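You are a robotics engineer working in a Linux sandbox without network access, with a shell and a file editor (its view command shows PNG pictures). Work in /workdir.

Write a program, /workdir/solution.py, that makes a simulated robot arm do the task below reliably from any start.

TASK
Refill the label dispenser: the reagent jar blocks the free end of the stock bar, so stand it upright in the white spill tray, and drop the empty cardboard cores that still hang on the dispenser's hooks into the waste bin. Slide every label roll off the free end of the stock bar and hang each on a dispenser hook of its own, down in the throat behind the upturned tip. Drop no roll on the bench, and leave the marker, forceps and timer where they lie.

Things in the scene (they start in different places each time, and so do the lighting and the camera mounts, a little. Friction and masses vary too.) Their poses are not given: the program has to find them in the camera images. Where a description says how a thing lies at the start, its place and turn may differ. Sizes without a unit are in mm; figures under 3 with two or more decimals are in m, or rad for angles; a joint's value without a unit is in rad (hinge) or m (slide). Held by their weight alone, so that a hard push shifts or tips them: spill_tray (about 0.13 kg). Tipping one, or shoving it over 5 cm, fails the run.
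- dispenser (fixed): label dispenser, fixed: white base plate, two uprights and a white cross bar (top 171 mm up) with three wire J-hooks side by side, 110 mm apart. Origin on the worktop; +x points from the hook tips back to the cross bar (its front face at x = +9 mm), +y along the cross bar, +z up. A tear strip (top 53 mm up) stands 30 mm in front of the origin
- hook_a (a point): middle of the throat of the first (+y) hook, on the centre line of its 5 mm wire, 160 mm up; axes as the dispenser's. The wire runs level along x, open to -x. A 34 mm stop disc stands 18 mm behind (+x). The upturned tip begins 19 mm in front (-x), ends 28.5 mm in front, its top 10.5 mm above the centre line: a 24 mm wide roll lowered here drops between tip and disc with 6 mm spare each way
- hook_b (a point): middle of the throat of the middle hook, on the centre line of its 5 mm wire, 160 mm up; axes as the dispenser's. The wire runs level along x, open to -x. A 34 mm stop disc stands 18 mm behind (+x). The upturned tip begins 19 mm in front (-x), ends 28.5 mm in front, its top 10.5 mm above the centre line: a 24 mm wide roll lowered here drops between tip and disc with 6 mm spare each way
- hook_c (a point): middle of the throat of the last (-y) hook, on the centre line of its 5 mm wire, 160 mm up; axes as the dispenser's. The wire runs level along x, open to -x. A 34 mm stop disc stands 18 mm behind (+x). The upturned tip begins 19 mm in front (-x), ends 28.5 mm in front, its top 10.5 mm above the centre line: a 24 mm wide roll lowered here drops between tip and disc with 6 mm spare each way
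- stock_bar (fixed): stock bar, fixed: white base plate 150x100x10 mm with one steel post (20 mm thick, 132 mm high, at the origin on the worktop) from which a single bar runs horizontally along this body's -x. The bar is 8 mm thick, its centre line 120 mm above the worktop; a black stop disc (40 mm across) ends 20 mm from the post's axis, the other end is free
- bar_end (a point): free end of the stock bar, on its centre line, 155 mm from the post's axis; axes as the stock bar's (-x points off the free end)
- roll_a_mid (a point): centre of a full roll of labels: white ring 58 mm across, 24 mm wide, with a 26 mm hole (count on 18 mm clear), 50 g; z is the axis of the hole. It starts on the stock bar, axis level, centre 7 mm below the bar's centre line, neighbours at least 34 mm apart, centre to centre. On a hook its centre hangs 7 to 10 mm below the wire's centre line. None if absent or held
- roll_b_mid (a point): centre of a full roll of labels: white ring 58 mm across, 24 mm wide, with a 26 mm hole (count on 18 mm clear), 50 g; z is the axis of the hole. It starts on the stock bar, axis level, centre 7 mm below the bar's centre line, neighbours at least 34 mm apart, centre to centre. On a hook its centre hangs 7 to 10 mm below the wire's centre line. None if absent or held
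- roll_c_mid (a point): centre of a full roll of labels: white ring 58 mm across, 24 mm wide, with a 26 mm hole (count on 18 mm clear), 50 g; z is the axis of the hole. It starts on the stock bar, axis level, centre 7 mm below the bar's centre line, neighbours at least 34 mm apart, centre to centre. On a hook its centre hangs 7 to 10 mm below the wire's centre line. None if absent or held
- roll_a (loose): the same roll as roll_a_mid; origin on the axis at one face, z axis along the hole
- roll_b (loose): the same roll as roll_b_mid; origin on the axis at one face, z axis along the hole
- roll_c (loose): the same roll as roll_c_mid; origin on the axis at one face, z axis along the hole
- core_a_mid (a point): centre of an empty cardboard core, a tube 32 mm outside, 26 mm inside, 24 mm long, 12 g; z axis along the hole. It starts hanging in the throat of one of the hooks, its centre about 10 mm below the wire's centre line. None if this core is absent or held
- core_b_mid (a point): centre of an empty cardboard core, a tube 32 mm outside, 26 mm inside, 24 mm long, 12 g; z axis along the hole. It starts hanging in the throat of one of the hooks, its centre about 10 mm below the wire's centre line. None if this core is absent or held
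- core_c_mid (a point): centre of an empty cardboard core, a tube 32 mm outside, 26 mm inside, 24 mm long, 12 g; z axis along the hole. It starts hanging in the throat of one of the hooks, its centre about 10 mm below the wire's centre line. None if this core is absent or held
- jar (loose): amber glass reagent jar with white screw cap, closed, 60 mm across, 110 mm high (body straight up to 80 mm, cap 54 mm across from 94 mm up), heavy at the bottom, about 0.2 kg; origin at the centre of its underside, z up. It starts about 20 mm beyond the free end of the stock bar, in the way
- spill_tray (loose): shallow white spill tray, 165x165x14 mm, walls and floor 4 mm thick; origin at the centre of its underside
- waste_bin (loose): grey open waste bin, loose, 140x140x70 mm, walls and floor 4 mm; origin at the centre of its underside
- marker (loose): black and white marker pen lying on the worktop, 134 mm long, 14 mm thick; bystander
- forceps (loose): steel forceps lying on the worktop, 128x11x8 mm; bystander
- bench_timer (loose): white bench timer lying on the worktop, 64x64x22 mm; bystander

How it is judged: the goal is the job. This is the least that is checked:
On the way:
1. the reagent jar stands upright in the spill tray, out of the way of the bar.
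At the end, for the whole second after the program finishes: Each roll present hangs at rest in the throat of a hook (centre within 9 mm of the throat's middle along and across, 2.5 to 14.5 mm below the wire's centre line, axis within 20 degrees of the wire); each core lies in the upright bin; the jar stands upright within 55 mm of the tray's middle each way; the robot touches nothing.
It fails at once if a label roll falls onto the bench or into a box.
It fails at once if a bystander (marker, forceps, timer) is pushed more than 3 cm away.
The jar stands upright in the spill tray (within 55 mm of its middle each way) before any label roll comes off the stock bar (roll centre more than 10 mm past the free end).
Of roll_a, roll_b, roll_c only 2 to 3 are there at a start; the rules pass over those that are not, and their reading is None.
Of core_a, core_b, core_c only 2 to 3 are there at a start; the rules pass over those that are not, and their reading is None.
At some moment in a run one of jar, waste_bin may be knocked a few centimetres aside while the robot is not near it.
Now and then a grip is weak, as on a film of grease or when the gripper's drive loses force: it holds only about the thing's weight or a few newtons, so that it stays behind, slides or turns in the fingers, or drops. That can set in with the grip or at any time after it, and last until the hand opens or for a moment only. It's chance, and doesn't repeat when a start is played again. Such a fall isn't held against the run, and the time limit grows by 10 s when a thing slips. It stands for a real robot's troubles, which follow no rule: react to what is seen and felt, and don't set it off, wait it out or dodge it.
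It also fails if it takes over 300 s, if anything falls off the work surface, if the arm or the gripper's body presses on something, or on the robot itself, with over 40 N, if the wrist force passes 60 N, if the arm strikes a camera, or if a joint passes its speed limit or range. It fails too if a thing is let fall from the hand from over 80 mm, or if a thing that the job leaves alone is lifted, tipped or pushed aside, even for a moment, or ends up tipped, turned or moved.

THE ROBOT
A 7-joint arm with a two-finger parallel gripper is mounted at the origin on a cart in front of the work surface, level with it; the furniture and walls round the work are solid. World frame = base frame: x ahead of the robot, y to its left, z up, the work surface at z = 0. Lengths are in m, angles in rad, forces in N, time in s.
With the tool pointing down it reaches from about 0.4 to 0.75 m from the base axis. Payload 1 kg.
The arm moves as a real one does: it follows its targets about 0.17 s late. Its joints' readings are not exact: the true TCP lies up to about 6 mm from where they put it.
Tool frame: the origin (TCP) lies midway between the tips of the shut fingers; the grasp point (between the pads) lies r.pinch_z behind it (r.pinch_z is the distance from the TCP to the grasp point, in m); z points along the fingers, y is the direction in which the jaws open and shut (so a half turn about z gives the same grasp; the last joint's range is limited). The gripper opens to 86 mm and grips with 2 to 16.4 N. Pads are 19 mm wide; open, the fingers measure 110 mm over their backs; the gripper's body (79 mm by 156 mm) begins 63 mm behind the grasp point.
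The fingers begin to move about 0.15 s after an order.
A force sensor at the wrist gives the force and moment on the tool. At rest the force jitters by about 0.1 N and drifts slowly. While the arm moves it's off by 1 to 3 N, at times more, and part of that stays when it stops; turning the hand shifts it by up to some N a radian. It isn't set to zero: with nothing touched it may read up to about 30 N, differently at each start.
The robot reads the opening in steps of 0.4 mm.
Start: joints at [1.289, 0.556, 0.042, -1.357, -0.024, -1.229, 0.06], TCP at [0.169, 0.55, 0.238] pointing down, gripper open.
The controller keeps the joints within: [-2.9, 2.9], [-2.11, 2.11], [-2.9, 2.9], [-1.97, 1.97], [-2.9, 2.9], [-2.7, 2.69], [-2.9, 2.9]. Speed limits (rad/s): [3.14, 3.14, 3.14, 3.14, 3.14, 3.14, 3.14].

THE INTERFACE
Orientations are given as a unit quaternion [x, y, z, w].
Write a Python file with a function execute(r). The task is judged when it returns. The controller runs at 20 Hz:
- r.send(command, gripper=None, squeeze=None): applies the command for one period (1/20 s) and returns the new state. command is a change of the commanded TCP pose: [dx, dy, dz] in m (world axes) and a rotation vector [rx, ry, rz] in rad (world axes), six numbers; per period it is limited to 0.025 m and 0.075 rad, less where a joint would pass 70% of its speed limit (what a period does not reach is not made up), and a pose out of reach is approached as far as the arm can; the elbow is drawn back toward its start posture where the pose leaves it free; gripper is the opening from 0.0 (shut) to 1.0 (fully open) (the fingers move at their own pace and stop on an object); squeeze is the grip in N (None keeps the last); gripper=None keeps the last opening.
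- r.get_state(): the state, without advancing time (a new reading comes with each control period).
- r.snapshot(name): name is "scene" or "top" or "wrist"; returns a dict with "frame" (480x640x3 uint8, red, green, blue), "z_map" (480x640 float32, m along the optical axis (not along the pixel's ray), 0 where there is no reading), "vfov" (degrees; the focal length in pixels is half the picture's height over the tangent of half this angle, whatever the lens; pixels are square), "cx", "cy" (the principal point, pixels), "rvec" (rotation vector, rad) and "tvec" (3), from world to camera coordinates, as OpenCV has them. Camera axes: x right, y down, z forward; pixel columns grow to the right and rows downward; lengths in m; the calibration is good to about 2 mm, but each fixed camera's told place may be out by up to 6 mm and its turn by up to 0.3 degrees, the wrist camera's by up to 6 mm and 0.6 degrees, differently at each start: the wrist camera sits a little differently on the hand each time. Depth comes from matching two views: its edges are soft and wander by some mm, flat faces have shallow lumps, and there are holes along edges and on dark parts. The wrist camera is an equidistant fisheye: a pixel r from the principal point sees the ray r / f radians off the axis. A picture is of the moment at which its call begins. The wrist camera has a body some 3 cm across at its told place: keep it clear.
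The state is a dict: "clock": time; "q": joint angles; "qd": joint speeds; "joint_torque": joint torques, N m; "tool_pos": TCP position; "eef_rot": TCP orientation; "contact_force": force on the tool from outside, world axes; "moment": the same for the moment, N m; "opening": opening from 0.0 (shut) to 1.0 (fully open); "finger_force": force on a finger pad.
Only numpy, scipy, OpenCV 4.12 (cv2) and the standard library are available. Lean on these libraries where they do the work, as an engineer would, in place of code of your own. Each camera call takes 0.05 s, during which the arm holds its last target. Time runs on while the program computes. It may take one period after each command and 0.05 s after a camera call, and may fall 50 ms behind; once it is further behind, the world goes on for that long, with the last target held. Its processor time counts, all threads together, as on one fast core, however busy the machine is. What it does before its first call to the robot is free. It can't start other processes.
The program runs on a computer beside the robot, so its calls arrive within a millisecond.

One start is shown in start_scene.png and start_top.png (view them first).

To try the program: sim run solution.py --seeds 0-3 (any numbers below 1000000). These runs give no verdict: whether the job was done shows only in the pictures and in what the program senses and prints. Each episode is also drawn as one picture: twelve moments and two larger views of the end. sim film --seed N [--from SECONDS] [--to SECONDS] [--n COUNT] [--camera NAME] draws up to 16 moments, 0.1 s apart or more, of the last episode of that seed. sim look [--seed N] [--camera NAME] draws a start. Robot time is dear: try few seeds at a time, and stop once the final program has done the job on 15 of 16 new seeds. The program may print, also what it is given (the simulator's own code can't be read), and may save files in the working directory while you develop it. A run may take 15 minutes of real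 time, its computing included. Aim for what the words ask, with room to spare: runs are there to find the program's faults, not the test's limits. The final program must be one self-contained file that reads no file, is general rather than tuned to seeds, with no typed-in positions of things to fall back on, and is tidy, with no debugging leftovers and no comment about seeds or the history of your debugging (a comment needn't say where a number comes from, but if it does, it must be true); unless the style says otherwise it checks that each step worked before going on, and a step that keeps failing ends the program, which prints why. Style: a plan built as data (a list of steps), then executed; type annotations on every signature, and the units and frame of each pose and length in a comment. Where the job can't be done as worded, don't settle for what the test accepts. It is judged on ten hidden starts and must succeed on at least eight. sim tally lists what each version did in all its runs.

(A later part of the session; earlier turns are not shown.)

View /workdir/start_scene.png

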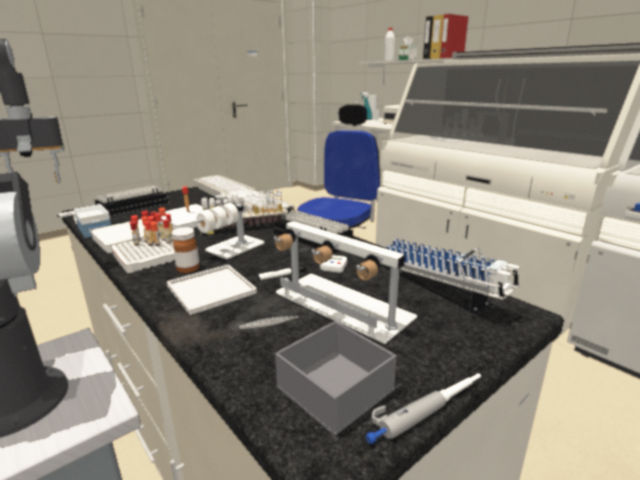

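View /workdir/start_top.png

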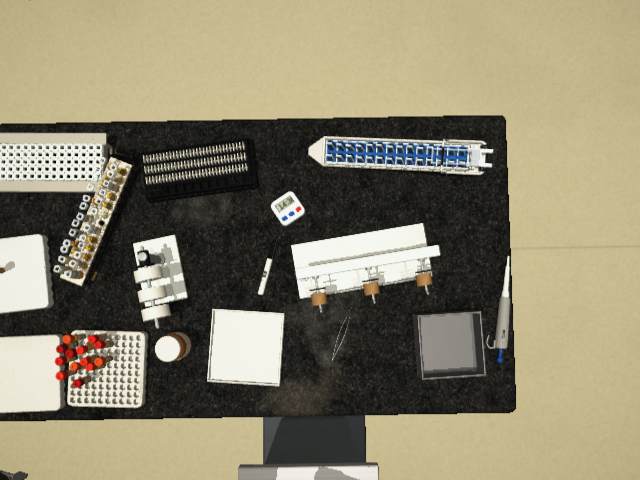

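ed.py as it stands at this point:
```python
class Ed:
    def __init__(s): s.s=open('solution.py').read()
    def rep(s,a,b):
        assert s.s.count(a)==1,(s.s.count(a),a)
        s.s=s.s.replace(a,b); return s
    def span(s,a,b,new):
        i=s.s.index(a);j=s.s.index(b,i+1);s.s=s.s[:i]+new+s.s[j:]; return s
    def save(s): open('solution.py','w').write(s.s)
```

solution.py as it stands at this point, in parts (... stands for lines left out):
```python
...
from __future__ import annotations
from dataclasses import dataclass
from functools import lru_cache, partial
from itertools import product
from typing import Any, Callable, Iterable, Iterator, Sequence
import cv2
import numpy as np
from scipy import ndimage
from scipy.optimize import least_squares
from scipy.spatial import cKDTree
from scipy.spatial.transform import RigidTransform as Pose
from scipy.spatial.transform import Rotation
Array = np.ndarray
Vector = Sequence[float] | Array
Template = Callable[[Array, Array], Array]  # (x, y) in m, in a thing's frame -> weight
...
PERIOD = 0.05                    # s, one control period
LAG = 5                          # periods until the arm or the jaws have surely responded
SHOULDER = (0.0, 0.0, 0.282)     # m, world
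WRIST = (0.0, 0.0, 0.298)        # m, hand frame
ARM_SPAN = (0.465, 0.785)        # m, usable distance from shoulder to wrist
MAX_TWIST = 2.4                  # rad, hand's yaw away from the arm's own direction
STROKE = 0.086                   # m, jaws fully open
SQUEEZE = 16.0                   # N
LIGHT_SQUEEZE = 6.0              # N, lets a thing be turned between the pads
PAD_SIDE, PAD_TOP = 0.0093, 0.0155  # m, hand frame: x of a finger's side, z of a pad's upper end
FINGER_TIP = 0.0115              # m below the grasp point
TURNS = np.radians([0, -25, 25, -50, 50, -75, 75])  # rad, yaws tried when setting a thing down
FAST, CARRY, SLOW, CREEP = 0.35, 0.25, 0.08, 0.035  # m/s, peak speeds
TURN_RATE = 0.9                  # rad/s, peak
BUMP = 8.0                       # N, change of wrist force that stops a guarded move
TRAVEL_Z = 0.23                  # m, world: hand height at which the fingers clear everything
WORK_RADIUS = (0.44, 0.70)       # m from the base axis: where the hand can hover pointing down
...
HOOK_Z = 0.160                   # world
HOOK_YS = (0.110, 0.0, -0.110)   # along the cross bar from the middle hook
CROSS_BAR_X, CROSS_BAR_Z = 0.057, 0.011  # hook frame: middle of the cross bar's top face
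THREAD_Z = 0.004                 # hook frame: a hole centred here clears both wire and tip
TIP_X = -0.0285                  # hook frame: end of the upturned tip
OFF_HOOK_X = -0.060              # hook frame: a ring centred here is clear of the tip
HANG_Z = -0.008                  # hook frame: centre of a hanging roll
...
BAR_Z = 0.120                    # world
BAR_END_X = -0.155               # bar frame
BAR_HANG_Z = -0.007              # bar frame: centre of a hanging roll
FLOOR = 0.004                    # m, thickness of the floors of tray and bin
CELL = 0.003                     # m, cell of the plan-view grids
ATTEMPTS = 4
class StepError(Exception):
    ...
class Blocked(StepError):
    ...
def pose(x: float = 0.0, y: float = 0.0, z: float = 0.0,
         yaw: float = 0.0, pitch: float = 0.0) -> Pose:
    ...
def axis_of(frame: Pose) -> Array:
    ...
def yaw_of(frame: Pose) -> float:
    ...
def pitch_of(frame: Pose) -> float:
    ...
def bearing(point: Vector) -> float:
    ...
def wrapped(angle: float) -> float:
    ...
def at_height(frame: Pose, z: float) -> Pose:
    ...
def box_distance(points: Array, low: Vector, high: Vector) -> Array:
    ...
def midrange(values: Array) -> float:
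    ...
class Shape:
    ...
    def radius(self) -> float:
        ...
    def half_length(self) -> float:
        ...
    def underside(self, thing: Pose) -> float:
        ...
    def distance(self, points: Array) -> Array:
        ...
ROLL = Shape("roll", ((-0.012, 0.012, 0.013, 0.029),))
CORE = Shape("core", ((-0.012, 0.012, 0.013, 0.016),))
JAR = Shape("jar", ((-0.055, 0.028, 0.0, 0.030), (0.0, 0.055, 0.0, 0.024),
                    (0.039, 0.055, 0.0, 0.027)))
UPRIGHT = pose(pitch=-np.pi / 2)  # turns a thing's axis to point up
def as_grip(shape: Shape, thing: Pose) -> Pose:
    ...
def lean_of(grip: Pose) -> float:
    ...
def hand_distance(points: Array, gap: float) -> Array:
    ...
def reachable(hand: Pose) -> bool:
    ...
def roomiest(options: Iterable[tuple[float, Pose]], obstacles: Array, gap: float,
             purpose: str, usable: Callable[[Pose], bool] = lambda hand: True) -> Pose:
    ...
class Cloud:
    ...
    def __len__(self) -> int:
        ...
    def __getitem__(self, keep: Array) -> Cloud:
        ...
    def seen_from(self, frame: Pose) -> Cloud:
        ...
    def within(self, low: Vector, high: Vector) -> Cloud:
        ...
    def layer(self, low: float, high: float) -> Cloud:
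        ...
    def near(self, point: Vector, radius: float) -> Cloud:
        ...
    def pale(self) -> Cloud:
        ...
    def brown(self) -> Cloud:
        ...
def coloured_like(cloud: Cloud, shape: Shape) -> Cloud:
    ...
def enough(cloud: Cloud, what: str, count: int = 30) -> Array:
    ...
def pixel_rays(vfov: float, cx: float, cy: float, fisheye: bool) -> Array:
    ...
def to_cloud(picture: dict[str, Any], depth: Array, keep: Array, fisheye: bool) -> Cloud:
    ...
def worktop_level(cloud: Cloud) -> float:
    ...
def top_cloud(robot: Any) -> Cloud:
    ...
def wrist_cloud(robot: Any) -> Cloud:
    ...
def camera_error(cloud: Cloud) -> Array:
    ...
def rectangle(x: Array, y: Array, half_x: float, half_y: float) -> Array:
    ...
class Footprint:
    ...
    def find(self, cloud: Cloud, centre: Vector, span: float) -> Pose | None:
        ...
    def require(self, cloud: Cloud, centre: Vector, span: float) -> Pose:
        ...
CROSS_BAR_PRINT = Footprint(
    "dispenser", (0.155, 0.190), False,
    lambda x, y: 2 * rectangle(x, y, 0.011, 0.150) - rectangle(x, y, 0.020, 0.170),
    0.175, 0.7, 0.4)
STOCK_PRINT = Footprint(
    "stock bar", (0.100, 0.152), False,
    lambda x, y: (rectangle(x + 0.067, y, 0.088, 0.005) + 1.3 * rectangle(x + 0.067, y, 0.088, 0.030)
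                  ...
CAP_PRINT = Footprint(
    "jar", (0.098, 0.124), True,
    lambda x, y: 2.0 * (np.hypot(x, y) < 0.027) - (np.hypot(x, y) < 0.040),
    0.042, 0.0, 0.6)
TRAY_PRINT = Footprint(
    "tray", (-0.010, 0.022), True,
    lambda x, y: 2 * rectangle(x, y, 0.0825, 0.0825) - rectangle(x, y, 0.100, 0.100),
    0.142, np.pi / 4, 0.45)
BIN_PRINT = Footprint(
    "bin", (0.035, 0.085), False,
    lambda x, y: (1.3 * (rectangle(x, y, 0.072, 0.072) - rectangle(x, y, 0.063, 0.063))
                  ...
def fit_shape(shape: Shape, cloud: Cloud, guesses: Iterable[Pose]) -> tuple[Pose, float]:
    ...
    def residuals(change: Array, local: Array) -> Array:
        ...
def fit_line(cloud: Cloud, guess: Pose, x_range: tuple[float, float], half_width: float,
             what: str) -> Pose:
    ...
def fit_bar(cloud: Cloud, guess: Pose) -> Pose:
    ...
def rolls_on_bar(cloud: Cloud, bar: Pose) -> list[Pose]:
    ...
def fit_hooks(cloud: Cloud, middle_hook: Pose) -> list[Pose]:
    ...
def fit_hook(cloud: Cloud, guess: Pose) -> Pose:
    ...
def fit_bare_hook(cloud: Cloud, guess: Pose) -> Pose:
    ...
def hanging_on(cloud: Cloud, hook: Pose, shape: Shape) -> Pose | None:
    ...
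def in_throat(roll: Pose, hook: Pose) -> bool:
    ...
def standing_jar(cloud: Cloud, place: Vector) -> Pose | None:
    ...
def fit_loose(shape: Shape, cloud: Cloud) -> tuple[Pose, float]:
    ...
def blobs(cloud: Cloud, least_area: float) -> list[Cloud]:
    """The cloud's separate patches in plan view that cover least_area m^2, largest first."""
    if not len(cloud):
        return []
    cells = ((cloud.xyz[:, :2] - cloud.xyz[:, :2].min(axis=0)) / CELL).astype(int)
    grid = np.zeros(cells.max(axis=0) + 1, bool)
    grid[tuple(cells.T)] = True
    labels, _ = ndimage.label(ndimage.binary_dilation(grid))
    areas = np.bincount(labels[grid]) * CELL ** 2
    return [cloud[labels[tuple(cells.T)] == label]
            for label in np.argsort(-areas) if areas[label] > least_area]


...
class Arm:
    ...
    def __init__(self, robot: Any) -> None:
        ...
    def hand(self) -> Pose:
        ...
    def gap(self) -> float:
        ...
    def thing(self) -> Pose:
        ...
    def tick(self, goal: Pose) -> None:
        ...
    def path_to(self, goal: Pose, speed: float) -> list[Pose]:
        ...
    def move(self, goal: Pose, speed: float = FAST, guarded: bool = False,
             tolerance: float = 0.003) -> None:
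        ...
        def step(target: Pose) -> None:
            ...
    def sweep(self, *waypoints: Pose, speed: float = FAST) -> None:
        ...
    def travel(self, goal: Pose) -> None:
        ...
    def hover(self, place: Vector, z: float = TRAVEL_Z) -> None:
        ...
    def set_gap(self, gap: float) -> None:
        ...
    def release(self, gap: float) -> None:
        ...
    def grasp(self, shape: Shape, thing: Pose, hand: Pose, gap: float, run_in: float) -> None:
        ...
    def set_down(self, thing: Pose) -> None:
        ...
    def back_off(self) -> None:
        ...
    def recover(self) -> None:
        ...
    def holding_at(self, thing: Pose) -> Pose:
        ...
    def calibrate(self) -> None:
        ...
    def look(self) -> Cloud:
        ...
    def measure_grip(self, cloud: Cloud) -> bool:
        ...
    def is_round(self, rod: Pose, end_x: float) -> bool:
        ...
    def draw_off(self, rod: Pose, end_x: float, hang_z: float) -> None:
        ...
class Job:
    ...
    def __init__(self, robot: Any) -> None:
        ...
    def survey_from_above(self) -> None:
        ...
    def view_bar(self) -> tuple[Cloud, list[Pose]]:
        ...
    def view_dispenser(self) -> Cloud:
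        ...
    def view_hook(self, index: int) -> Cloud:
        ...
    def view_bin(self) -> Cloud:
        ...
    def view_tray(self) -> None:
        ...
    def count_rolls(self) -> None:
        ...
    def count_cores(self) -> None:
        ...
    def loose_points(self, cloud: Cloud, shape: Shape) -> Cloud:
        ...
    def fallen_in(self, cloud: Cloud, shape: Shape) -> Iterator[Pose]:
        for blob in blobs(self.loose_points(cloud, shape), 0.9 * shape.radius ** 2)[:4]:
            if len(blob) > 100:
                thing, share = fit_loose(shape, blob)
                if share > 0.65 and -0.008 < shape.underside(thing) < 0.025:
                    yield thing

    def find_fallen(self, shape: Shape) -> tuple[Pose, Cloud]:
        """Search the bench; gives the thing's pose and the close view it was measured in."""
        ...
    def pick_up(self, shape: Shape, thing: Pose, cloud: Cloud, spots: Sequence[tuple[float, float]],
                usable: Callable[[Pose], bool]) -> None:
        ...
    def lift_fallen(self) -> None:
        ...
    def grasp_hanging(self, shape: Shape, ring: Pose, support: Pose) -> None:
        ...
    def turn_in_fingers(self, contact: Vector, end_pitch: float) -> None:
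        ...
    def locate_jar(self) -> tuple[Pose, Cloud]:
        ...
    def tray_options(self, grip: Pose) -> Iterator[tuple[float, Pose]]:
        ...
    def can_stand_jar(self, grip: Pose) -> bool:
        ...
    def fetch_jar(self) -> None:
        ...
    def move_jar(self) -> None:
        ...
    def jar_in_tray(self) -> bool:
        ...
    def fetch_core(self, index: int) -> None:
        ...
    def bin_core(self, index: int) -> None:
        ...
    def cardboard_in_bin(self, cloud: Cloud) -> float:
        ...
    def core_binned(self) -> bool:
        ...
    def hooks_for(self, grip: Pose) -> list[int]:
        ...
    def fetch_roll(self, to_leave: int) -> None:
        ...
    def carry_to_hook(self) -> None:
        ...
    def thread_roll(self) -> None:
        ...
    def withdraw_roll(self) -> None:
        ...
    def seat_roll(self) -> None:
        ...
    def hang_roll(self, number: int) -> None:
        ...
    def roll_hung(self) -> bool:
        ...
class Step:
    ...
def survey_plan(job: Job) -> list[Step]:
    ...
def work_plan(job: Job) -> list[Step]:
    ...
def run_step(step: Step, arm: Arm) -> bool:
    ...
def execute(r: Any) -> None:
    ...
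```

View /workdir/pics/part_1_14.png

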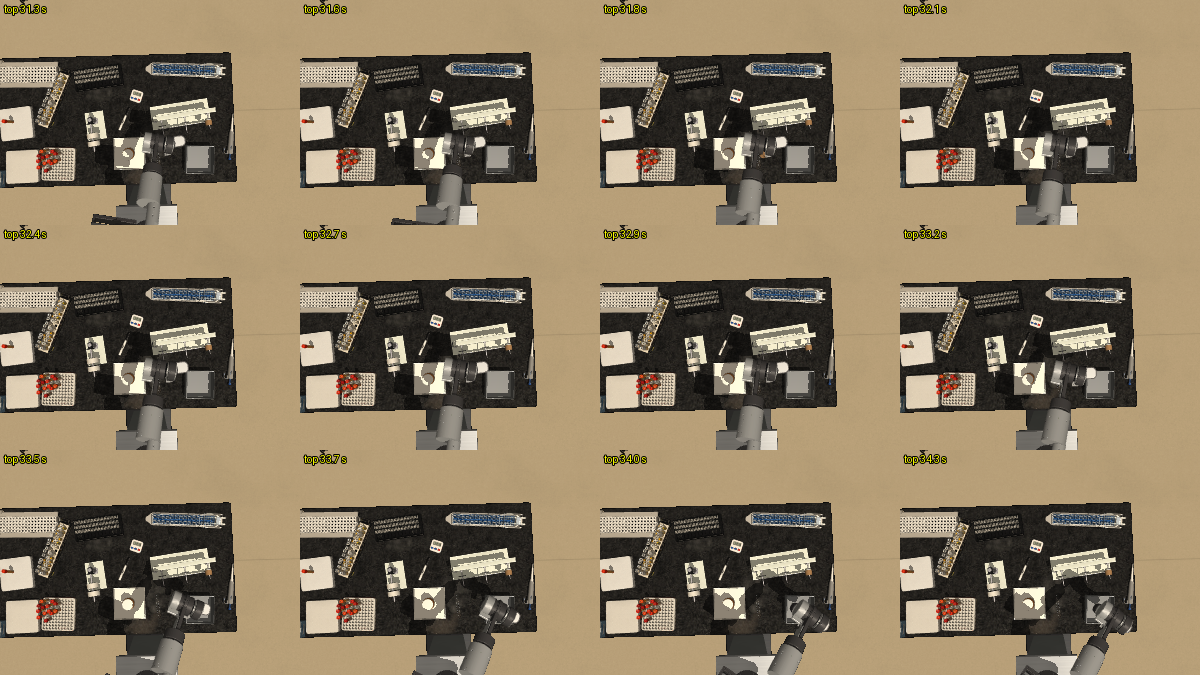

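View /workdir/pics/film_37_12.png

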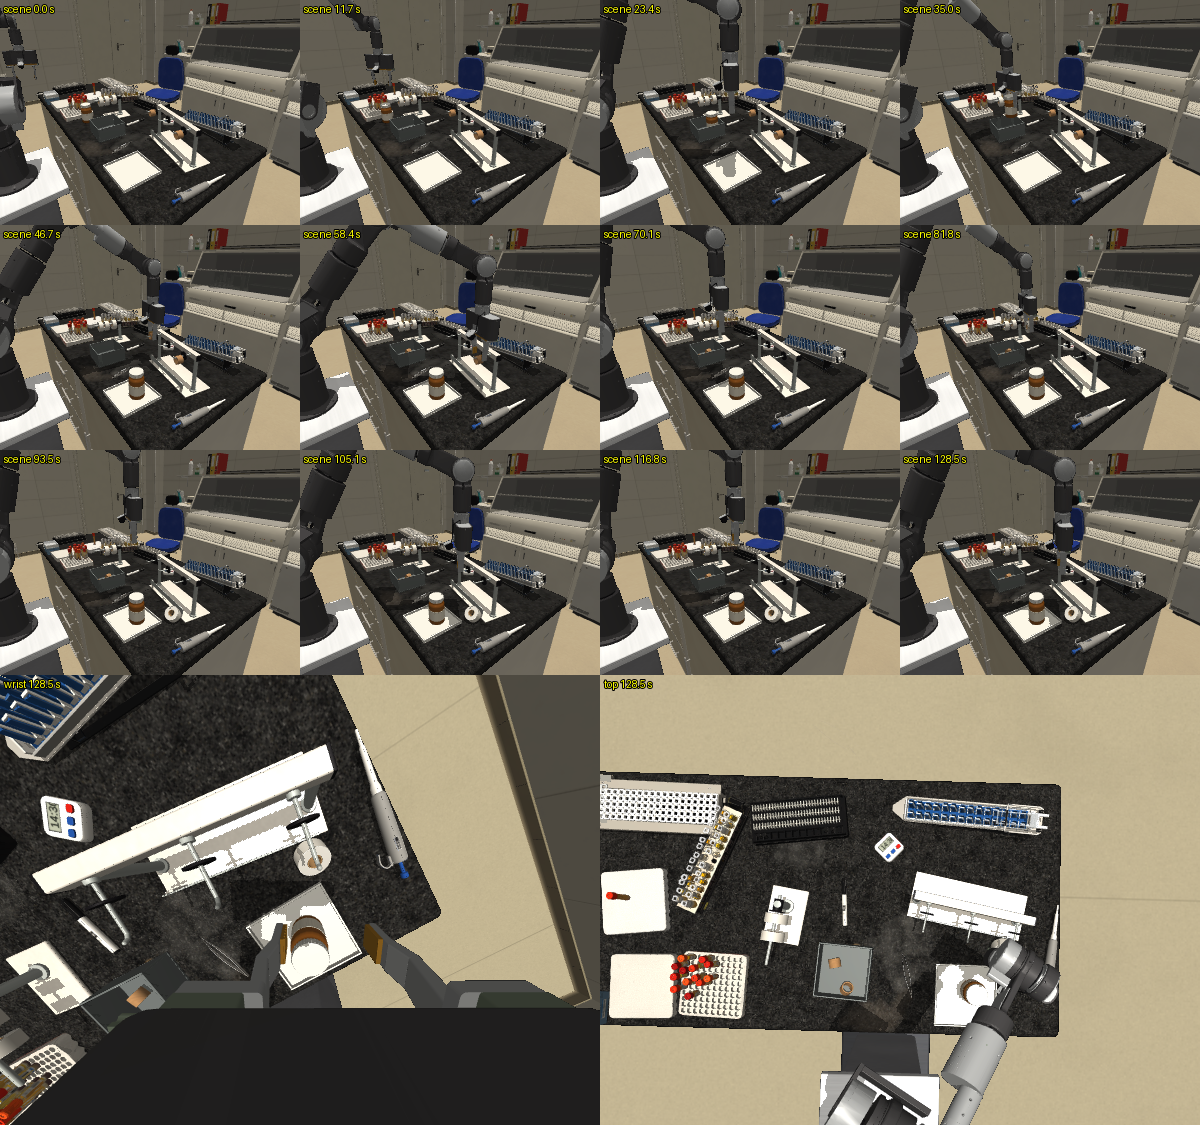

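```bash
cd /workdir; python3 - <<'E'
from ed import Ed
e=Ed()
e.rep("ndimage.binary_dilation(grid))","ndimage.binary_dilation(grid, iterations=3))")
e.rep('''                if share > 0.65 and -0.008 < shape.underside(thing) < 0.025:
                    yield thing
''','''                if share > 0.65 and -0.008 < shape.underside(thing) < 0.025:
                    whole = coloured_like(cloud.near(thing.translation, 0.08), shape).layer(0.012, 0.085)
                    whole = whole[shape.distance(whole.seen_from(thing).xyz) < 0.006]
                    yield fit_shape(shape, whole, [thing])[0]
''')
e.save()
E
awk 'length>104{print FILENAME": "FNR": "length}' solution.py; sed -n '/^class Job/,$p' solution.py
```

```bash
cd /workdir; sim run solution.py --seeds 100-107 > out.txt; grep -v "done: [scm][ueo][rua]\|printed" out.txt
```

```text
solution.py: 344: 105
solution.py: 830: 105
solution.py: 861: 106
solution.py: 1040: 107
class Job:
    """What is known about the bench, and the actions and checks that the plan is made of."""

    def __init__(self, robot: Any) -> None:
        self.arm = Arm(robot)
        self.jar = self.tray = self.bin = self.bar = pose()  # all set by the survey
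        self.hooks: list[Pose] = []
        self.clutter = cKDTree(np.zeros((1, 3)))  # low things on the bench at the start, world
        self.tray_view = Cloud(np.zeros((0, 3)), np.zeros((0, 3)))  # the tray's surroundings
        self.cardboard = 0.0                      # m^3, see cardboard_in_bin
        self.roll_count = 0
        self.cored_hooks: list[int] = []
        self.filled_hooks: set[int] = set()
        self.hook_in_use: int | None = None       # has been offered a roll, not yet confirmed

    # ---- survey

    def survey_from_above(self) -> None:
        self.arm.calibrate()
        cloud = top_cloud(self.arm.robot)
        bench = (float(np.mean(WORK_RADIUS)), 0.0), 0.42
        self.jar = CAP_PRINT.require(cloud, *bench) * pose(z=JAR.half_length) * UPRIGHT
        cloud = cloud[np.linalg.norm(cloud.xyz[:, :2] - self.jar.translation[:2], axis=1) > 0.038]
        self.tray = TRAY_PRINT.require(cloud, *bench)
        self.bin = BIN_PRINT.require(cloud, *bench)
        self.bar = STOCK_PRINT.require(cloud, *bench) * pose(z=BAR_Z)
        cross_bar = CROSS_BAR_PRINT.require(cloud, *bench)
        self.hooks = [cross_bar * pose(-CROSS_BAR_X, y, HOOK_Z) for y in HOOK_YS]
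        self.clutter = cKDTree(cloud.layer(0.012, 0.09).xyz)

    def view_bar(self) -> tuple[Cloud, list[Pose]]:
        self.arm.travel(at_height(self.bar * pose(-0.13), TRAVEL_Z))
        cloud = self.arm.look()
        self.bar = fit_bar(cloud, self.bar)
        return cloud, rolls_on_bar(cloud, self.bar)

    def view_dispenser(self) -> Cloud:
        self.arm.travel(self.hooks[1] * pose(-0.045, 0, 0.12))
        cloud = self.arm.look()
        self.hooks = fit_hooks(cloud, self.hooks[1])
        return cloud

    def view_hook(self, index: int) -> Cloud:
        self.arm.travel(at_height(self.hooks[index] * pose(-0.02), TRAVEL_Z))
        cloud = self.arm.look()
        self.hooks[index] = fit_hook(cloud, self.hooks[index])
        return cloud

    def view_bin(self) -> Cloud:
        self.arm.hover(self.bin.translation)
        cloud = self.arm.look()
        self.bin = BIN_PRINT.require(cloud, self.bin.translation, 0.1)
        return cloud

    def view_tray(self) -> None:
        self.arm.hover(self.tray.translation, TRAVEL_Z + 0.03)
        self.tray_view = self.arm.look()
        self.tray = TRAY_PRINT.require(self.tray_view, self.tray.translation, 0.05)

    def count_rolls(self) -> None:
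        self.roll_count = len(self.view_bar()[1])
        if not 0 < self.roll_count <= len(self.hooks):
            raise StepError(f"counted {self.roll_count} rolls on the stock bar")

    def count_cores(self) -> None:
        cloud = self.view_dispenser()
        self.cored_hooks = [index for index, hook in enumerate(self.hooks)
                            if hanging_on(cloud, hook, CORE) is not None]

    # ---- things that have fallen

    def loose_points(self, cloud: Cloud, shape: Shape) -> Cloud:
        """Low points that were not there at the start and may be a fallen thing of this shape."""
        cloud = coloured_like(cloud.layer(0.008 if shape is CORE else 0.017, 0.085), shape)
        from_bin = np.abs(cloud.seen_from(self.bin).xyz[:, :2]).max(axis=1)
        keep = from_bin > 0.075 if shape is CORE else np.abs(from_bin - 0.068) > 0.009
        if shape is not JAR:
            keep &= JAR.distance(cloud.seen_from(self.jar).xyz) > 0.012
        return cloud[keep & (self.clutter.query(cloud.xyz, distance_upper_bound=0.02)[0] > 0.012)]

    def fallen_in(self, cloud: Cloud, shape: Shape) -> Iterator[Pose]:
        for blob in blobs(self.loose_points(cloud, shape), 0.9 * shape.radius ** 2)[:4]:
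            if len(blob) > 100:
                thing, share = fit_loose(shape, blob)
                if share > 0.65 and -0.008 < shape.underside(thing) < 0.025:
                    whole = coloured_like(cloud.near(thing.translation, 0.08), shape).layer(0.012, 0.085)
                    whole = whole[shape.distance(whole.seen_from(thing).xyz) < 0.006]
                    yield fit_shape(shape, whole, [thing])[0]

    def find_fallen(self, shape: Shape) -> tuple[Pose, Cloud]:
        """Search the bench; gives the thing's pose and the close view it was measured in."""
        arm = self.arm
        for place in (self.hooks[1] * pose(-0.1), self.bar * pose(BAR_END_X, -0.1),
                      self.hooks[0] * pose(0.1, 0.1), self.hooks[2] * pose(-0.05, -0.03)):
            arm.hover(place.translation, TRAVEL_Z + 0.07)
            cloud = arm.look()
            if (bin_now := BIN_PRINT.find(cloud, self.bin.translation, 0.08)) is not None:
                self.bin = bin_now
            for glimpse in self.fallen_in(cloud, shape):
                place = glimpse.translation
                arm.hover(place * (1 - 0.05 / np.linalg.norm(place)))
                cloud = arm.look()
                for thing in self.fallen_in(cloud.near(place, 0.1), shape):
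                    return thing, cloud
        raise StepError(f"cannot find the fallen {shape.name}")

    def pick_up(self, shape: Shape, thing: Pose, cloud: Cloud, spots: Sequence[tuple[float, float]],
                usable: Callable[[Pose], bool]) -> None:
        """Grip a free-standing thing across its diameter.

        spots are (penalty, x of the grasp point in the thing's frame), both m; usable says
        whether a grip (the thing in the hand frame) will do for what follows.
        """
        axis, ahead = axis_of(thing), bearing(thing.translation)
        floor = shape.underside(thing)
        on_end = abs(axis[2]) > 0.99
        yaws = ahead + np.radians(np.arange(-135, 136, 15)) if on_end else bearing(axis) + np.r_[0, np.pi]
        options = []
        for (penalty, along), yaw, pitch in product(spots, yaws, np.radians(np.arange(-60, 51, 5))):
            x, y, z = thing.apply([along, 0, 0])
            lowest = floor + FINGER_TIP * np.cos(pitch) + PAD_SIDE * abs(np.sin(pitch)) + 0.004
            options.append((penalty + 0.003 * abs(wrapped(yaw - ahead)) + 0.008 * abs(pitch),
                            pose(x, y, max(z, lowest), yaw, pitch)))
        around = cloud.near(thing.translation, 0.3).layer(floor + 0.006, 1.0)
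        obstacles = around.xyz[shape.distance(around.seen_from(thing).xyz) > 0.006]
        gap = min(STROKE, 2 * shape.radius + 0.022)
        hand = roomiest(options, obstacles, gap, f"grip the {shape.name}",
                        lambda hand: usable(as_grip(shape, hand.inv() * thing)))
        self.arm.gap_order = gap
        self.arm.move(at_height(hand * pose(z=0.07), self.arm.goal.translation[2]), tolerance=0.01)
        self.arm.grasp(shape, thing, hand, gap, 0.07)

    def lift_fallen(self) -> None:
        """Raise a thing picked off the bench, out from under the hooks if it lay there."""
        arm = self.arm
        arm.move(arm.goal * pose(z=0.03), SLOW, guarded=True)
        arm.move(at_height(arm.goal, 0.105), CARRY, guarded=True)
        x, y, _ = self.hooks[1].inv().apply(arm.goal.translation)
        if OFF_HOOK_X - 0.01 < x < CROSS_BAR_X and abs(y) < 0.18:
            forward = self.hooks[1].rotation.apply([OFF_HOOK_X - 0.01 - x, 0, 0])
            arm.move(pose(*forward) * arm.goal, SLOW, guarded=True)
        x, y, _ = arm.goal.translation
        arm.move(pose(x, y, TRAVEL_Z, yaw_of(arm.goal)), CARRY, tolerance=0.01)
        arm.hover(arm.goal.translation)

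    def grasp_hanging(self, shape: Shape, ring: Pose, support: Pose) -> None:
        """Grip a ring on the bar or a hook from above, with its widest part well up the pads."""
        ring = pose(*ring.translation, yaw_of(support))
        self.arm.grasp(shape, ring, ring * pose(z=-0.003), 2 * shape.radius + 0.022, 0.05)

    def turn_in_fingers(self, contact: Vector, end_pitch: float) -> None:
        """Raise the held thing's pitch in the hand by rolling it over the cross bar's back edge.

        contact is the point that bears on the edge, m, in the thing's frame.
        """
        arm = self.arm
        edge = self.hooks[0] * pose(CROSS_BAR_X + 0.010, HOOK_YS[2] / 2, CROSS_BAR_Z)
        start_pitch = end_pitch - (end_pitch - pitch_of(arm.grip)) % (2 * np.pi)
        centres = [edge * pose(pitch=pitch) * pose(*contact).inv()
                   for pitch in np.linspace(start_pitch, end_pitch, 50)]
        arc = [pose(*centre.translation, yaw_of(edge)) * pose(*arm.grip.translation).inv()
               for centre in centres]
        arm.travel(at_height(arc[0], TRAVEL_Z + 0.02))
        arm.move(pose(z=0.012) * arc[0], SLOW, guarded=True, tolerance=0.0015)
        arm.squeeze = LIGHT_SQUEEZE
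        arm.sweep(arc[0], speed=CREEP)
        for hand in arc + arc[-1:] * 8:
            arm.tick(hand)
        arm.squeeze = SQUEEZE
        arm.grip = pose(*arm.grip.translation, pitch=end_pitch)
        arm.move(arc[-1] * pose(0.015), SLOW)
        arm.move(at_height(arm.goal, TRAVEL_Z + 0.04), CARRY)
        arm.measure_grip(arm.look())

    # ---- jar

    def locate_jar(self) -> tuple[Pose, Cloud]:
        """The jar's pose and the view it was measured in: standing on its way, or else fallen."""
        arm = self.arm
        arm.gap_order = STROKE
        for place in np.linspace(self.jar.translation, self.tray.translation, 3):
            arm.hover(place)
            glimpse = standing_jar(arm.look(), place)
            if glimpse is not None:
                arm.hover(glimpse.translation)
                cloud = arm.look()
                jar = standing_jar(cloud, glimpse.translation)
                if jar is not None:
                    return jar, cloud
        return self.find_fallen(JAR)

    def tray_options(self, grip: Pose) -> Iterator[tuple[float, Pose]]:
        """Hand poses that stand the jar near the tray's middle, with their penalties."""
        ahead, offsets = bearing(self.tray.translation), (0, -0.014, 0.014, -0.028, 0.028)
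        for x, y, turn in product(offsets, offsets, TURNS):
            place = self.tray.apply([x, y, FLOOR + JAR.half_length])
            yield (0.2 * np.hypot(x, y) + 0.003 * abs(turn),
                   pose(*place, ahead + turn) * UPRIGHT * grip.inv())

    def can_stand_jar(self, grip: Pose) -> bool:
        return abs(lean_of(grip)) < 0.9 and any(reachable(hand) for _, hand in self.tray_options(grip))

    def fetch_jar(self) -> None:
        """Grip the jar, by its body if there is room, and bring it upright and free of the bar."""
        arm = self.arm
        self.jar, cloud = self.locate_jar()
        if axis_of(self.jar)[2] < 0.9:
            self.pick_up(JAR, self.jar, cloud, ((0.0, 0.006),),
                         lambda grip: -2.2 < lean_of(grip) < 0 or self.can_stand_jar(grip))
            self.lift_fallen()
            if not self.can_stand_jar(arm.grip):
                self.turn_in_fingers((0.022, 0, JAR.radius), -np.pi / 2)
            return
        self.pick_up(JAR, self.jar, cloud, ((0.0, 0.013), (0.007, 0.047)), self.can_stand_jar)
        x, y, _ = self.bar.inv().apply(self.jar.translation)
        overlap = x + JAR.radius + 0.012 - BAR_END_X
        if overlap > 0 and abs(y) < JAR.radius + 0.015:
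            away = self.bar.rotation.apply([-overlap, 0, 0.002])
            arm.move(pose(*away) * arm.goal, SLOW, guarded=True)

    def move_jar(self) -> None:
        arm = self.arm
        if arm.held is None:
            self.fetch_jar()
        start, end = arm.thing.translation, self.tray.translation
        way = np.linspace(start[:2], end[:2], 30)
        over_bin = np.linalg.norm(way - self.bin.translation[:2], axis=1).min() < 0.145
        height = max(JAR.half_length + (0.095 if over_bin else 0.04), start[2])
        arm.move(pose(z=height - start[2]) * arm.goal, CARRY)
        arm.measure_grip(arm.look())
        if arm.thing.translation[2] < self.jar.translation[2] + 0.02:
            arm.set_down(at_height(arm.thing, self.jar.translation[2]))
            arm.release(STROKE)
            raise StepError("the jar stayed behind")
        obstacles = self.tray_view.layer(0.02, 1.0)
        obstacles = obstacles[JAR.distance(obstacles.seen_from(self.jar).xyz) > 0.01]
        hand = roomiest(self.tray_options(arm.grip), obstacles.xyz, STROKE, "stand the jar in the tray")
        standing = hand * arm.grip
        arm.move(arm.holding_at(at_height(standing, height)), CARRY)
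        cloud = arm.look()
        arm.measure_grip(cloud)
        floor = cloud.seen_from(self.tray).within((-0.07, -0.07, -0.01), (0.07, 0.07, 0.014)).pale()
        floor_z = np.median(enough(floor, "the tray's floor")[:, 2])
        self.jar = at_height(standing, floor_z + JAR.half_length)
        arm.set_down(self.jar)
        arm.release(STROKE)
        arm.back_off()

    def jar_in_tray(self) -> bool:
        self.view_tray()
        jar = standing_jar(self.tray_view, self.tray.translation)
        if jar is None:
            return False
        self.jar = jar
        return bool(axis_of(jar)[2] > 0.995
                    and np.abs(self.tray.inv().apply(jar.translation)[:2]).max() < 0.051)

    # ---- cores

    def fetch_core(self, index: int) -> None:
        """Grip the core on its hook, or on the bench if it has fallen."""
        core = hanging_on(self.view_hook(index), self.hooks[index], CORE)
        if core is not None:
            self.grasp_hanging(CORE, core, self.hooks[index])
        else:
            self.pick_up(CORE, *self.find_fallen(CORE), ((0.0, 0.0),), lambda grip: True)
            self.lift_fallen()

    def bin_core(self, index: int) -> None:
        arm = self.arm
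        if arm.held is None:
            self.fetch_core(index)
        hook = self.hooks[index] * pose(z=THREAD_Z)
        if arm.is_round(hook, TIP_X):
            arm.draw_off(hook, TIP_X, HANG_Z - THREAD_Z)
        cloud = self.view_bin()
        self.cardboard = self.cardboard_in_bin(cloud)
        earlier = cloud.brown().layer(0.008, 0.075).xyz[:, :2]
        gap, ahead, options = 2 * CORE.radius + 0.016, bearing(self.bin.translation), []
        for x, y in product((-0.026, 0, 0.026), repeat=2):
            place = self.bin.apply([x, y, 0.056])
            crowding = 0.03 - np.linalg.norm(earlier - place[:2], axis=1).min(initial=0.03)
            options += [(0.2 * crowding + 0.003 * abs(turn) + 0.01 * abs(pitch),
                         pose(*place, ahead + turn, pitch))
                        for turn, pitch in product(TURNS, (0, 0.1, 0.2, -0.15))]
        around = cloud.layer(0.045, 0.19)
        around = around[np.linalg.norm(around.xyz - arm.hand.translation, axis=1) > 0.035]
        hand = roomiest(options, around.xyz, gap, "lower the core into the bin")
        arm.sweep(hand * pose(z=0.15), speed=CARRY)
        arm.move(hand, CARRY, guarded=True, tolerance=0.005)
        arm.release(gap)
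        arm.sweep(hand * pose(z=0.15))

    def cardboard_in_bin(self, cloud: Cloud) -> float:
        """Volume under the cardboard seen in the bin, m^3; it grows even if the cores stack up."""
        x, y, z = cloud.brown().seen_from(self.bin).within((-0.07, -0.07, 0.008), (0.07, 0.07, 0.11)).xyz.T
        cells = np.round(np.array([x, y]) / CELL).astype(int) + 25
        heights = np.zeros((51, 51))
        np.maximum.at(heights, tuple(cells), z)
        return float(ndimage.grey_closing(heights, 3).sum() * CELL ** 2)

    def core_binned(self) -> bool:
        """Whether there is one more core in the bin than when last seen."""
        volume = self.cardboard_in_bin(self.view_bin())
        grown = volume > self.cardboard + 6e-6
        if grown:
            self.cardboard = volume
        return grown

    # ---- rolls

    def hooks_for(self, grip: Pose) -> list[int]:
        """Free hooks that a roll held this way can be hung on, farthest from the base first."""
        if not -0.3 < pitch_of(grip) < 0.8:
            return []
        free = [index for index, hook in enumerate(self.hooks) if index not in self.filled_hooks
                and all(reachable(hook * pose(x) * grip.inv()) for x in (OFF_HOOK_X, 0))]
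        return sorted(free, key=lambda index: -np.linalg.norm(self.hooks[index].translation))

    def fetch_roll(self, to_leave: int) -> None:
        """Grip the next roll: a badly hung one, the bar's outermost, or one that has fallen."""
        if self.hook_in_use is not None:
            index = self.hook_in_use
            roll = hanging_on(self.view_hook(index), self.hooks[index], ROLL)
            if roll is not None:
                self.grasp_hanging(ROLL, roll, self.hooks[index])
                return
            self.hook_in_use = None
        cloud, rolls = self.view_bar()
        if len(rolls) > to_leave:
            first = cloud.near(rolls[0].translation, 0.05).seen_from(rolls[0]).pale().within(
                (-0.016, -0.035, -0.01), (0.016, 0.035, 0.04))
            self.grasp_hanging(ROLL, rolls[0] * fit_shape(ROLL, first, [pose()])[0], self.bar)
        else:
            self.pick_up(ROLL, *self.find_fallen(ROLL), ((0.0, 0.0),),
                         lambda grip: pitch_of(grip) < 0 or bool(self.hooks_for(grip)))
            self.lift_fallen()

    def carry_to_hook(self) -> None:
        """Choose a hook and bring the held roll in front of it, keeping clear of all the tips."""
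        arm = self.arm
        arm.measure_grip(arm.look())
        if pitch_of(arm.grip) < 0 and not self.hooks_for(arm.grip):
            self.turn_in_fingers((-ROLL.half_length, 0, 0.022), 0.0)
        choices = self.hooks_for(arm.grip)
        if not choices:
            raise StepError("no free hook can be reached with the roll held this way")
        self.hook_in_use = choices[0]
        height = max(arm.thing.translation[2], 0.182)
        ready = self.hooks[self.hook_in_use] * pose(OFF_HOOK_X, 0, THREAD_Z)
        way = [pose(z=height - arm.thing.translation[2]) * arm.goal]
        if self.hooks[0].inv().apply(arm.thing.translation)[1] > 0.08:
            way.append(arm.holding_at(at_height(self.hooks[0] * pose(OFF_HOOK_X, 0.08), height)))
        arm.sweep(*way, arm.holding_at(at_height(ready, height)), speed=CARRY)
        arm.move(arm.holding_at(ready), SLOW, tolerance=0.002)

    def thread_roll(self) -> None:
        """Line the roll's hole up with the bare hook, both seen in one picture, and pass it on."""
        arm, index = self.arm, self.hook_in_use
        for _ in range(4):
            cloud = arm.look()
            arm.measure_grip(cloud)
            hook = self.hooks[index] = fit_bare_hook(cloud, self.hooks[index])
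            ready = hook * pose(OFF_HOOK_X, 0, THREAD_Z)
            if np.abs(ready.inv().apply(arm.thing.translation)[1:]).max() < 0.0012:
                break
            arm.move(arm.holding_at(ready), SLOW, tolerance=0.0008)
        try:
            arm.move(arm.holding_at(hook * pose(0, 0, THREAD_Z)), CREEP, guarded=True,
                     tolerance=0.0015)
        except Blocked:
            self.withdraw_roll()
            raise

    def withdraw_roll(self) -> None:
        hook, arm = self.hooks[self.hook_in_use], self.arm
        x = hook.inv().apply(arm.thing.translation)[0]
        arm.move(pose(*hook.rotation.apply([OFF_HOOK_X - x, 0, 0])) * arm.goal, CREEP, guarded=True)

    def seat_roll(self) -> None:
        """Lower the roll into the throat and let go, but only if it is seen to be round the wire."""
        hook, arm = self.hooks[self.hook_in_use], self.arm
        arm.measure_grip(arm.look())
        x, y, z = hook.inv().apply(arm.thing.translation)
        if x < -0.03 or np.hypot(y, z) > 0.014:
            self.withdraw_roll()
            raise StepError("the roll did not go onto the hook")
        if abs(x) > 0.002:
            for along in (x, 0.0):
                arm.move(arm.holding_at(hook * pose(along, 0, THREAD_Z)), CREEP, guarded=True,
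                         tolerance=0.0015)
        arm.set_down(hook * pose(z=HANG_Z))
        arm.release(0.08)
        arm.back_off()

    def hang_roll(self, number: int) -> None:
        arm = self.arm
        if arm.held is None:
            self.fetch_roll(self.roll_count - number)
        if arm.is_round(self.bar, BAR_END_X):
            arm.draw_off(self.bar, BAR_END_X, BAR_HANG_Z)
        if self.hook_in_use is None or not arm.is_round(self.hooks[self.hook_in_use], TIP_X):
            self.carry_to_hook()
            self.thread_roll()
        self.seat_roll()

    def roll_hung(self) -> bool:
        index = self.hook_in_use
        if index is None:
            return False
        roll = hanging_on(self.view_hook(index), self.hooks[index], ROLL)
        if roll is None or not in_throat(roll, self.hooks[index]):
            return False
        self.filled_hooks.add(index)
        self.hook_in_use = None
        return True


# ------------------------------------------------------------------ plan

@dataclass(frozen=True)
class Step:
    name: str
    action: Callable[[], object]
    check: Callable[[], bool] | None = None  # None: the action raises if it does not work
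    check_first: bool = False                # act only if the check fails


def survey_plan(job: Job) -> list[Step]:
    return [Step("survey the bench", job.survey_from_above),
            Step("count the rolls", job.count_rolls),
            Step("count the cores", job.count_cores),
            Step("measure the tray", job.view_tray)]


def work_plan(job: Job) -> list[Step]:
    keep_jar = Step("see that the jar is still in the tray", job.move_jar, job.jar_in_tray, True)
    return [Step("stand the jar in the tray", job.move_jar, job.jar_in_tray),
            *(Step(f"bin the core from hook {'abc'[index]}", partial(job.bin_core, index),
                   job.core_binned) for index in job.cored_hooks),
            keep_jar,
            *(Step(f"hang roll {number} of {job.roll_count}", partial(job.hang_roll, number),
                   job.roll_hung) for number in range(1, job.roll_count + 1)),
            keep_jar]


def run_step(step: Step, arm: Arm) -> bool:
    for attempt in range(ATTEMPTS):
        try:
            if attempt:
                arm.recover()
            may_be_done = (attempt or step.check_first) and step.check and arm.held is None
            if not (may_be_done and step.check()):
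                step.action()
                if step.check and not step.check():
                    raise StepError("the check afterwards failed")
            print(f"{arm.state['clock']:6.1f} s  done: {step.name}")
            return True
        except StepError as error:
            print(f"{arm.state['clock']:6.1f} s  trouble in '{step.name}': {error}")
    return False


def execute(r: Any) -> None:
    job = Job(r)
    for make_plan in (survey_plan, work_plan):
        for step in make_plan(job):
            if not run_step(step, job.arm):
                print(f"Stopped: '{step.name}' failed {ATTEMPTS} times, for the reasons above.")
                return
    print("Finished: the dispenser is refilled.")
```

```text
seed 100: ran (88.48 s, 2.23 s of it while the program computed)
  peaks (forces smoothed over 0.04 s; joint_speed as a share of its limit): {'wrist_N': 4.21, 'joint_speed': 0.25}
      20.5 s  done: stand the jar in the tray
      32.8 s  done: bin the core from hook b
      44.0 s  done: bin the core from hook c
      46.0 s  done: see that the jar is still in the tray
      64.5 s  done: hang roll 1 of 2
      85.4 s  done: hang roll 2 of 2
      87.0 s  done: see that the jar is still in the tray
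    Finished: the dispenser is refilled.
seed 101: ran (95.9 s, 2.55 s of it while the program computed)
  peaks (forces smoothed over 0.04 s; joint_speed as a share of its limit): {'wrist_N': 2.43, 'joint_speed': 0.25}
      24.8 s  done: stand the jar in the tray
      37.4 s  done: bin the core from hook b
      49.7 s  done: bin the core from hook c
      51.8 s  done: see that the jar is still in the tray
      70.3 s  done: hang roll 1 of 2
      92.4 s  done: hang roll 2 of 2
      94.5 s  done: see that the jar is still in the tray
    Finished: the dispenser is refilled.
seed 102: ran (138.95 s, 5.35 s of it while the program computed)
  peaks (forces smoothed over 0.04 s; joint_speed as a share of its limit): {'wrist_N': 4.6, 'joint_speed': 0.33}
      28.7 s  done: stand the jar in the tray
      40.6 s  done: bin the core from hook a
      52.4 s  done: bin the core from hook b
      65.1 s  done: bin the core from hook c
      67.1 s  done: see that the jar is still in the tray
      85.4 s  done: hang roll 1 of 3
     116.2 s  done: hang roll 2 of 3
     136.2 s  done: hang roll 3 of 3
     137.5 s  done: see that the jar is still in the tray
    Finished: the dispenser is refilled.
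seed 103: ran (114.08 s, 3.73 s of it while the program computed)
  peaks (forces smoothed over 0.04 s; joint_speed as a share of its limit): {'wrist_N': 3.59, 'joint_speed': 0.24}
      25.8 s  done: stand the jar in the tray
      40.1 s  done: bin the core from hook a
      53.2 s  done: bin the core from hook b
      66.6 s  done: bin the core from hook c
      68.5 s  done: see that the jar is still in the tray
      89.0 s  done: hang roll 1 of 2
     111.1 s  done: hang roll 2 of 2
     112.7 s  done: see that the jar is still in the tray
    Finished: the dispenser is refilled.
seed 104: ran (107.19 s, 3.39 s of it while the program computed)
  peaks (forces smoothed over 0.04 s; joint_speed as a share of its limit): {'wrist_N': 4.14, 'joint_speed': 0.27}
      27.9 s  done: stand the jar in the tray
      41.8 s  done: bin the core from hook a
      52.9 s  done: bin the core from hook b
      65.2 s  done: bin the core from hook c
      67.2 s  done: see that the jar is still in the tray
      84.3 s  done: hang roll 1 of 2
     104.3 s  done: hang roll 2 of 2
     105.7 s  done: see that the jar is still in the tray
    Finished: the dispenser is refilled.
seed 105: ran (97.76 s, 2.01 s of it while the program computed)
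  peaks (forces smoothed over 0.04 s; joint_speed as a share of its limit): {'wrist_N': 4.14, 'joint_speed': 0.28}
      24.1 s  done: stand the jar in the tray
      36.0 s  done: bin the core from hook a
      50.7 s  done: bin the core from hook c
      52.7 s  done: see that the jar is still in the tray
      73.3 s  done: hang roll 1 of 2
      95.2 s  done: hang roll 2 of 2
      96.3 s  done: see that the jar is still in the tray
    Finished: the dispenser is refilled.
seed 106: ran (110.27 s, 2.07 s of it while the program computed)
  peaks (forces smoothed over 0.04 s; joint_speed as a share of its limit): {'wrist_N': 4.74, 'joint_speed': 0.24}
      25.0 s  done: stand the jar in the tray
      37.1 s  done: bin the core from hook a
      50.2 s  done: bin the core from hook b
      64.0 s  done: see that the jar is still in the tray
      86.9 s  done: hang roll 1 of 2
     107.2 s  done: hang roll 2 of 2
     108.9 s  done: see that the jar is still in the tray
    Finished: the dispenser is refilled.
seed 107: ran (104.67 s, 2.22 s of it while the program computed)
  peaks (forces smoothed over 0.04 s; joint_speed as a share of its limit): {'wrist_N': 3.73, 'joint_speed': 0.28}
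      20.4 s  done: stand the jar in the tray
      32.2 s  done: bin the core from hook a
      46.0 s  done: bin the core from hook b
      60.1 s  done: bin the core from hook c
      62.0 s  done: see that the jar is still in the tray
      81.1 s  done: hang roll 1 of 2
     102.2 s  done: hang roll 2 of 2
     103.3 s  done: see that the jar is still in the tray
    Finished: the dispenser is refilled.
seed 100 drawn, picture: /workdir/pics/film_45_100.png
seed 101 drawn, picture: /workdir/pics/film_45_101.png
seed 102 drawn, picture: /workdir/pics/film_45_102.png
seed 103 drawn, picture: /workdir/pics/film_45_103.png
seed 104 drawn, picture: /workdir/pics/film_45_104.png
seed 105 drawn, picture: /workdir/pics/film_45_105.png
seed 106 drawn, picture: /workdir/pics/film_45_106.png
seed 107 drawn, picture: /workdir/pics/film_45_107.png
8 run
```

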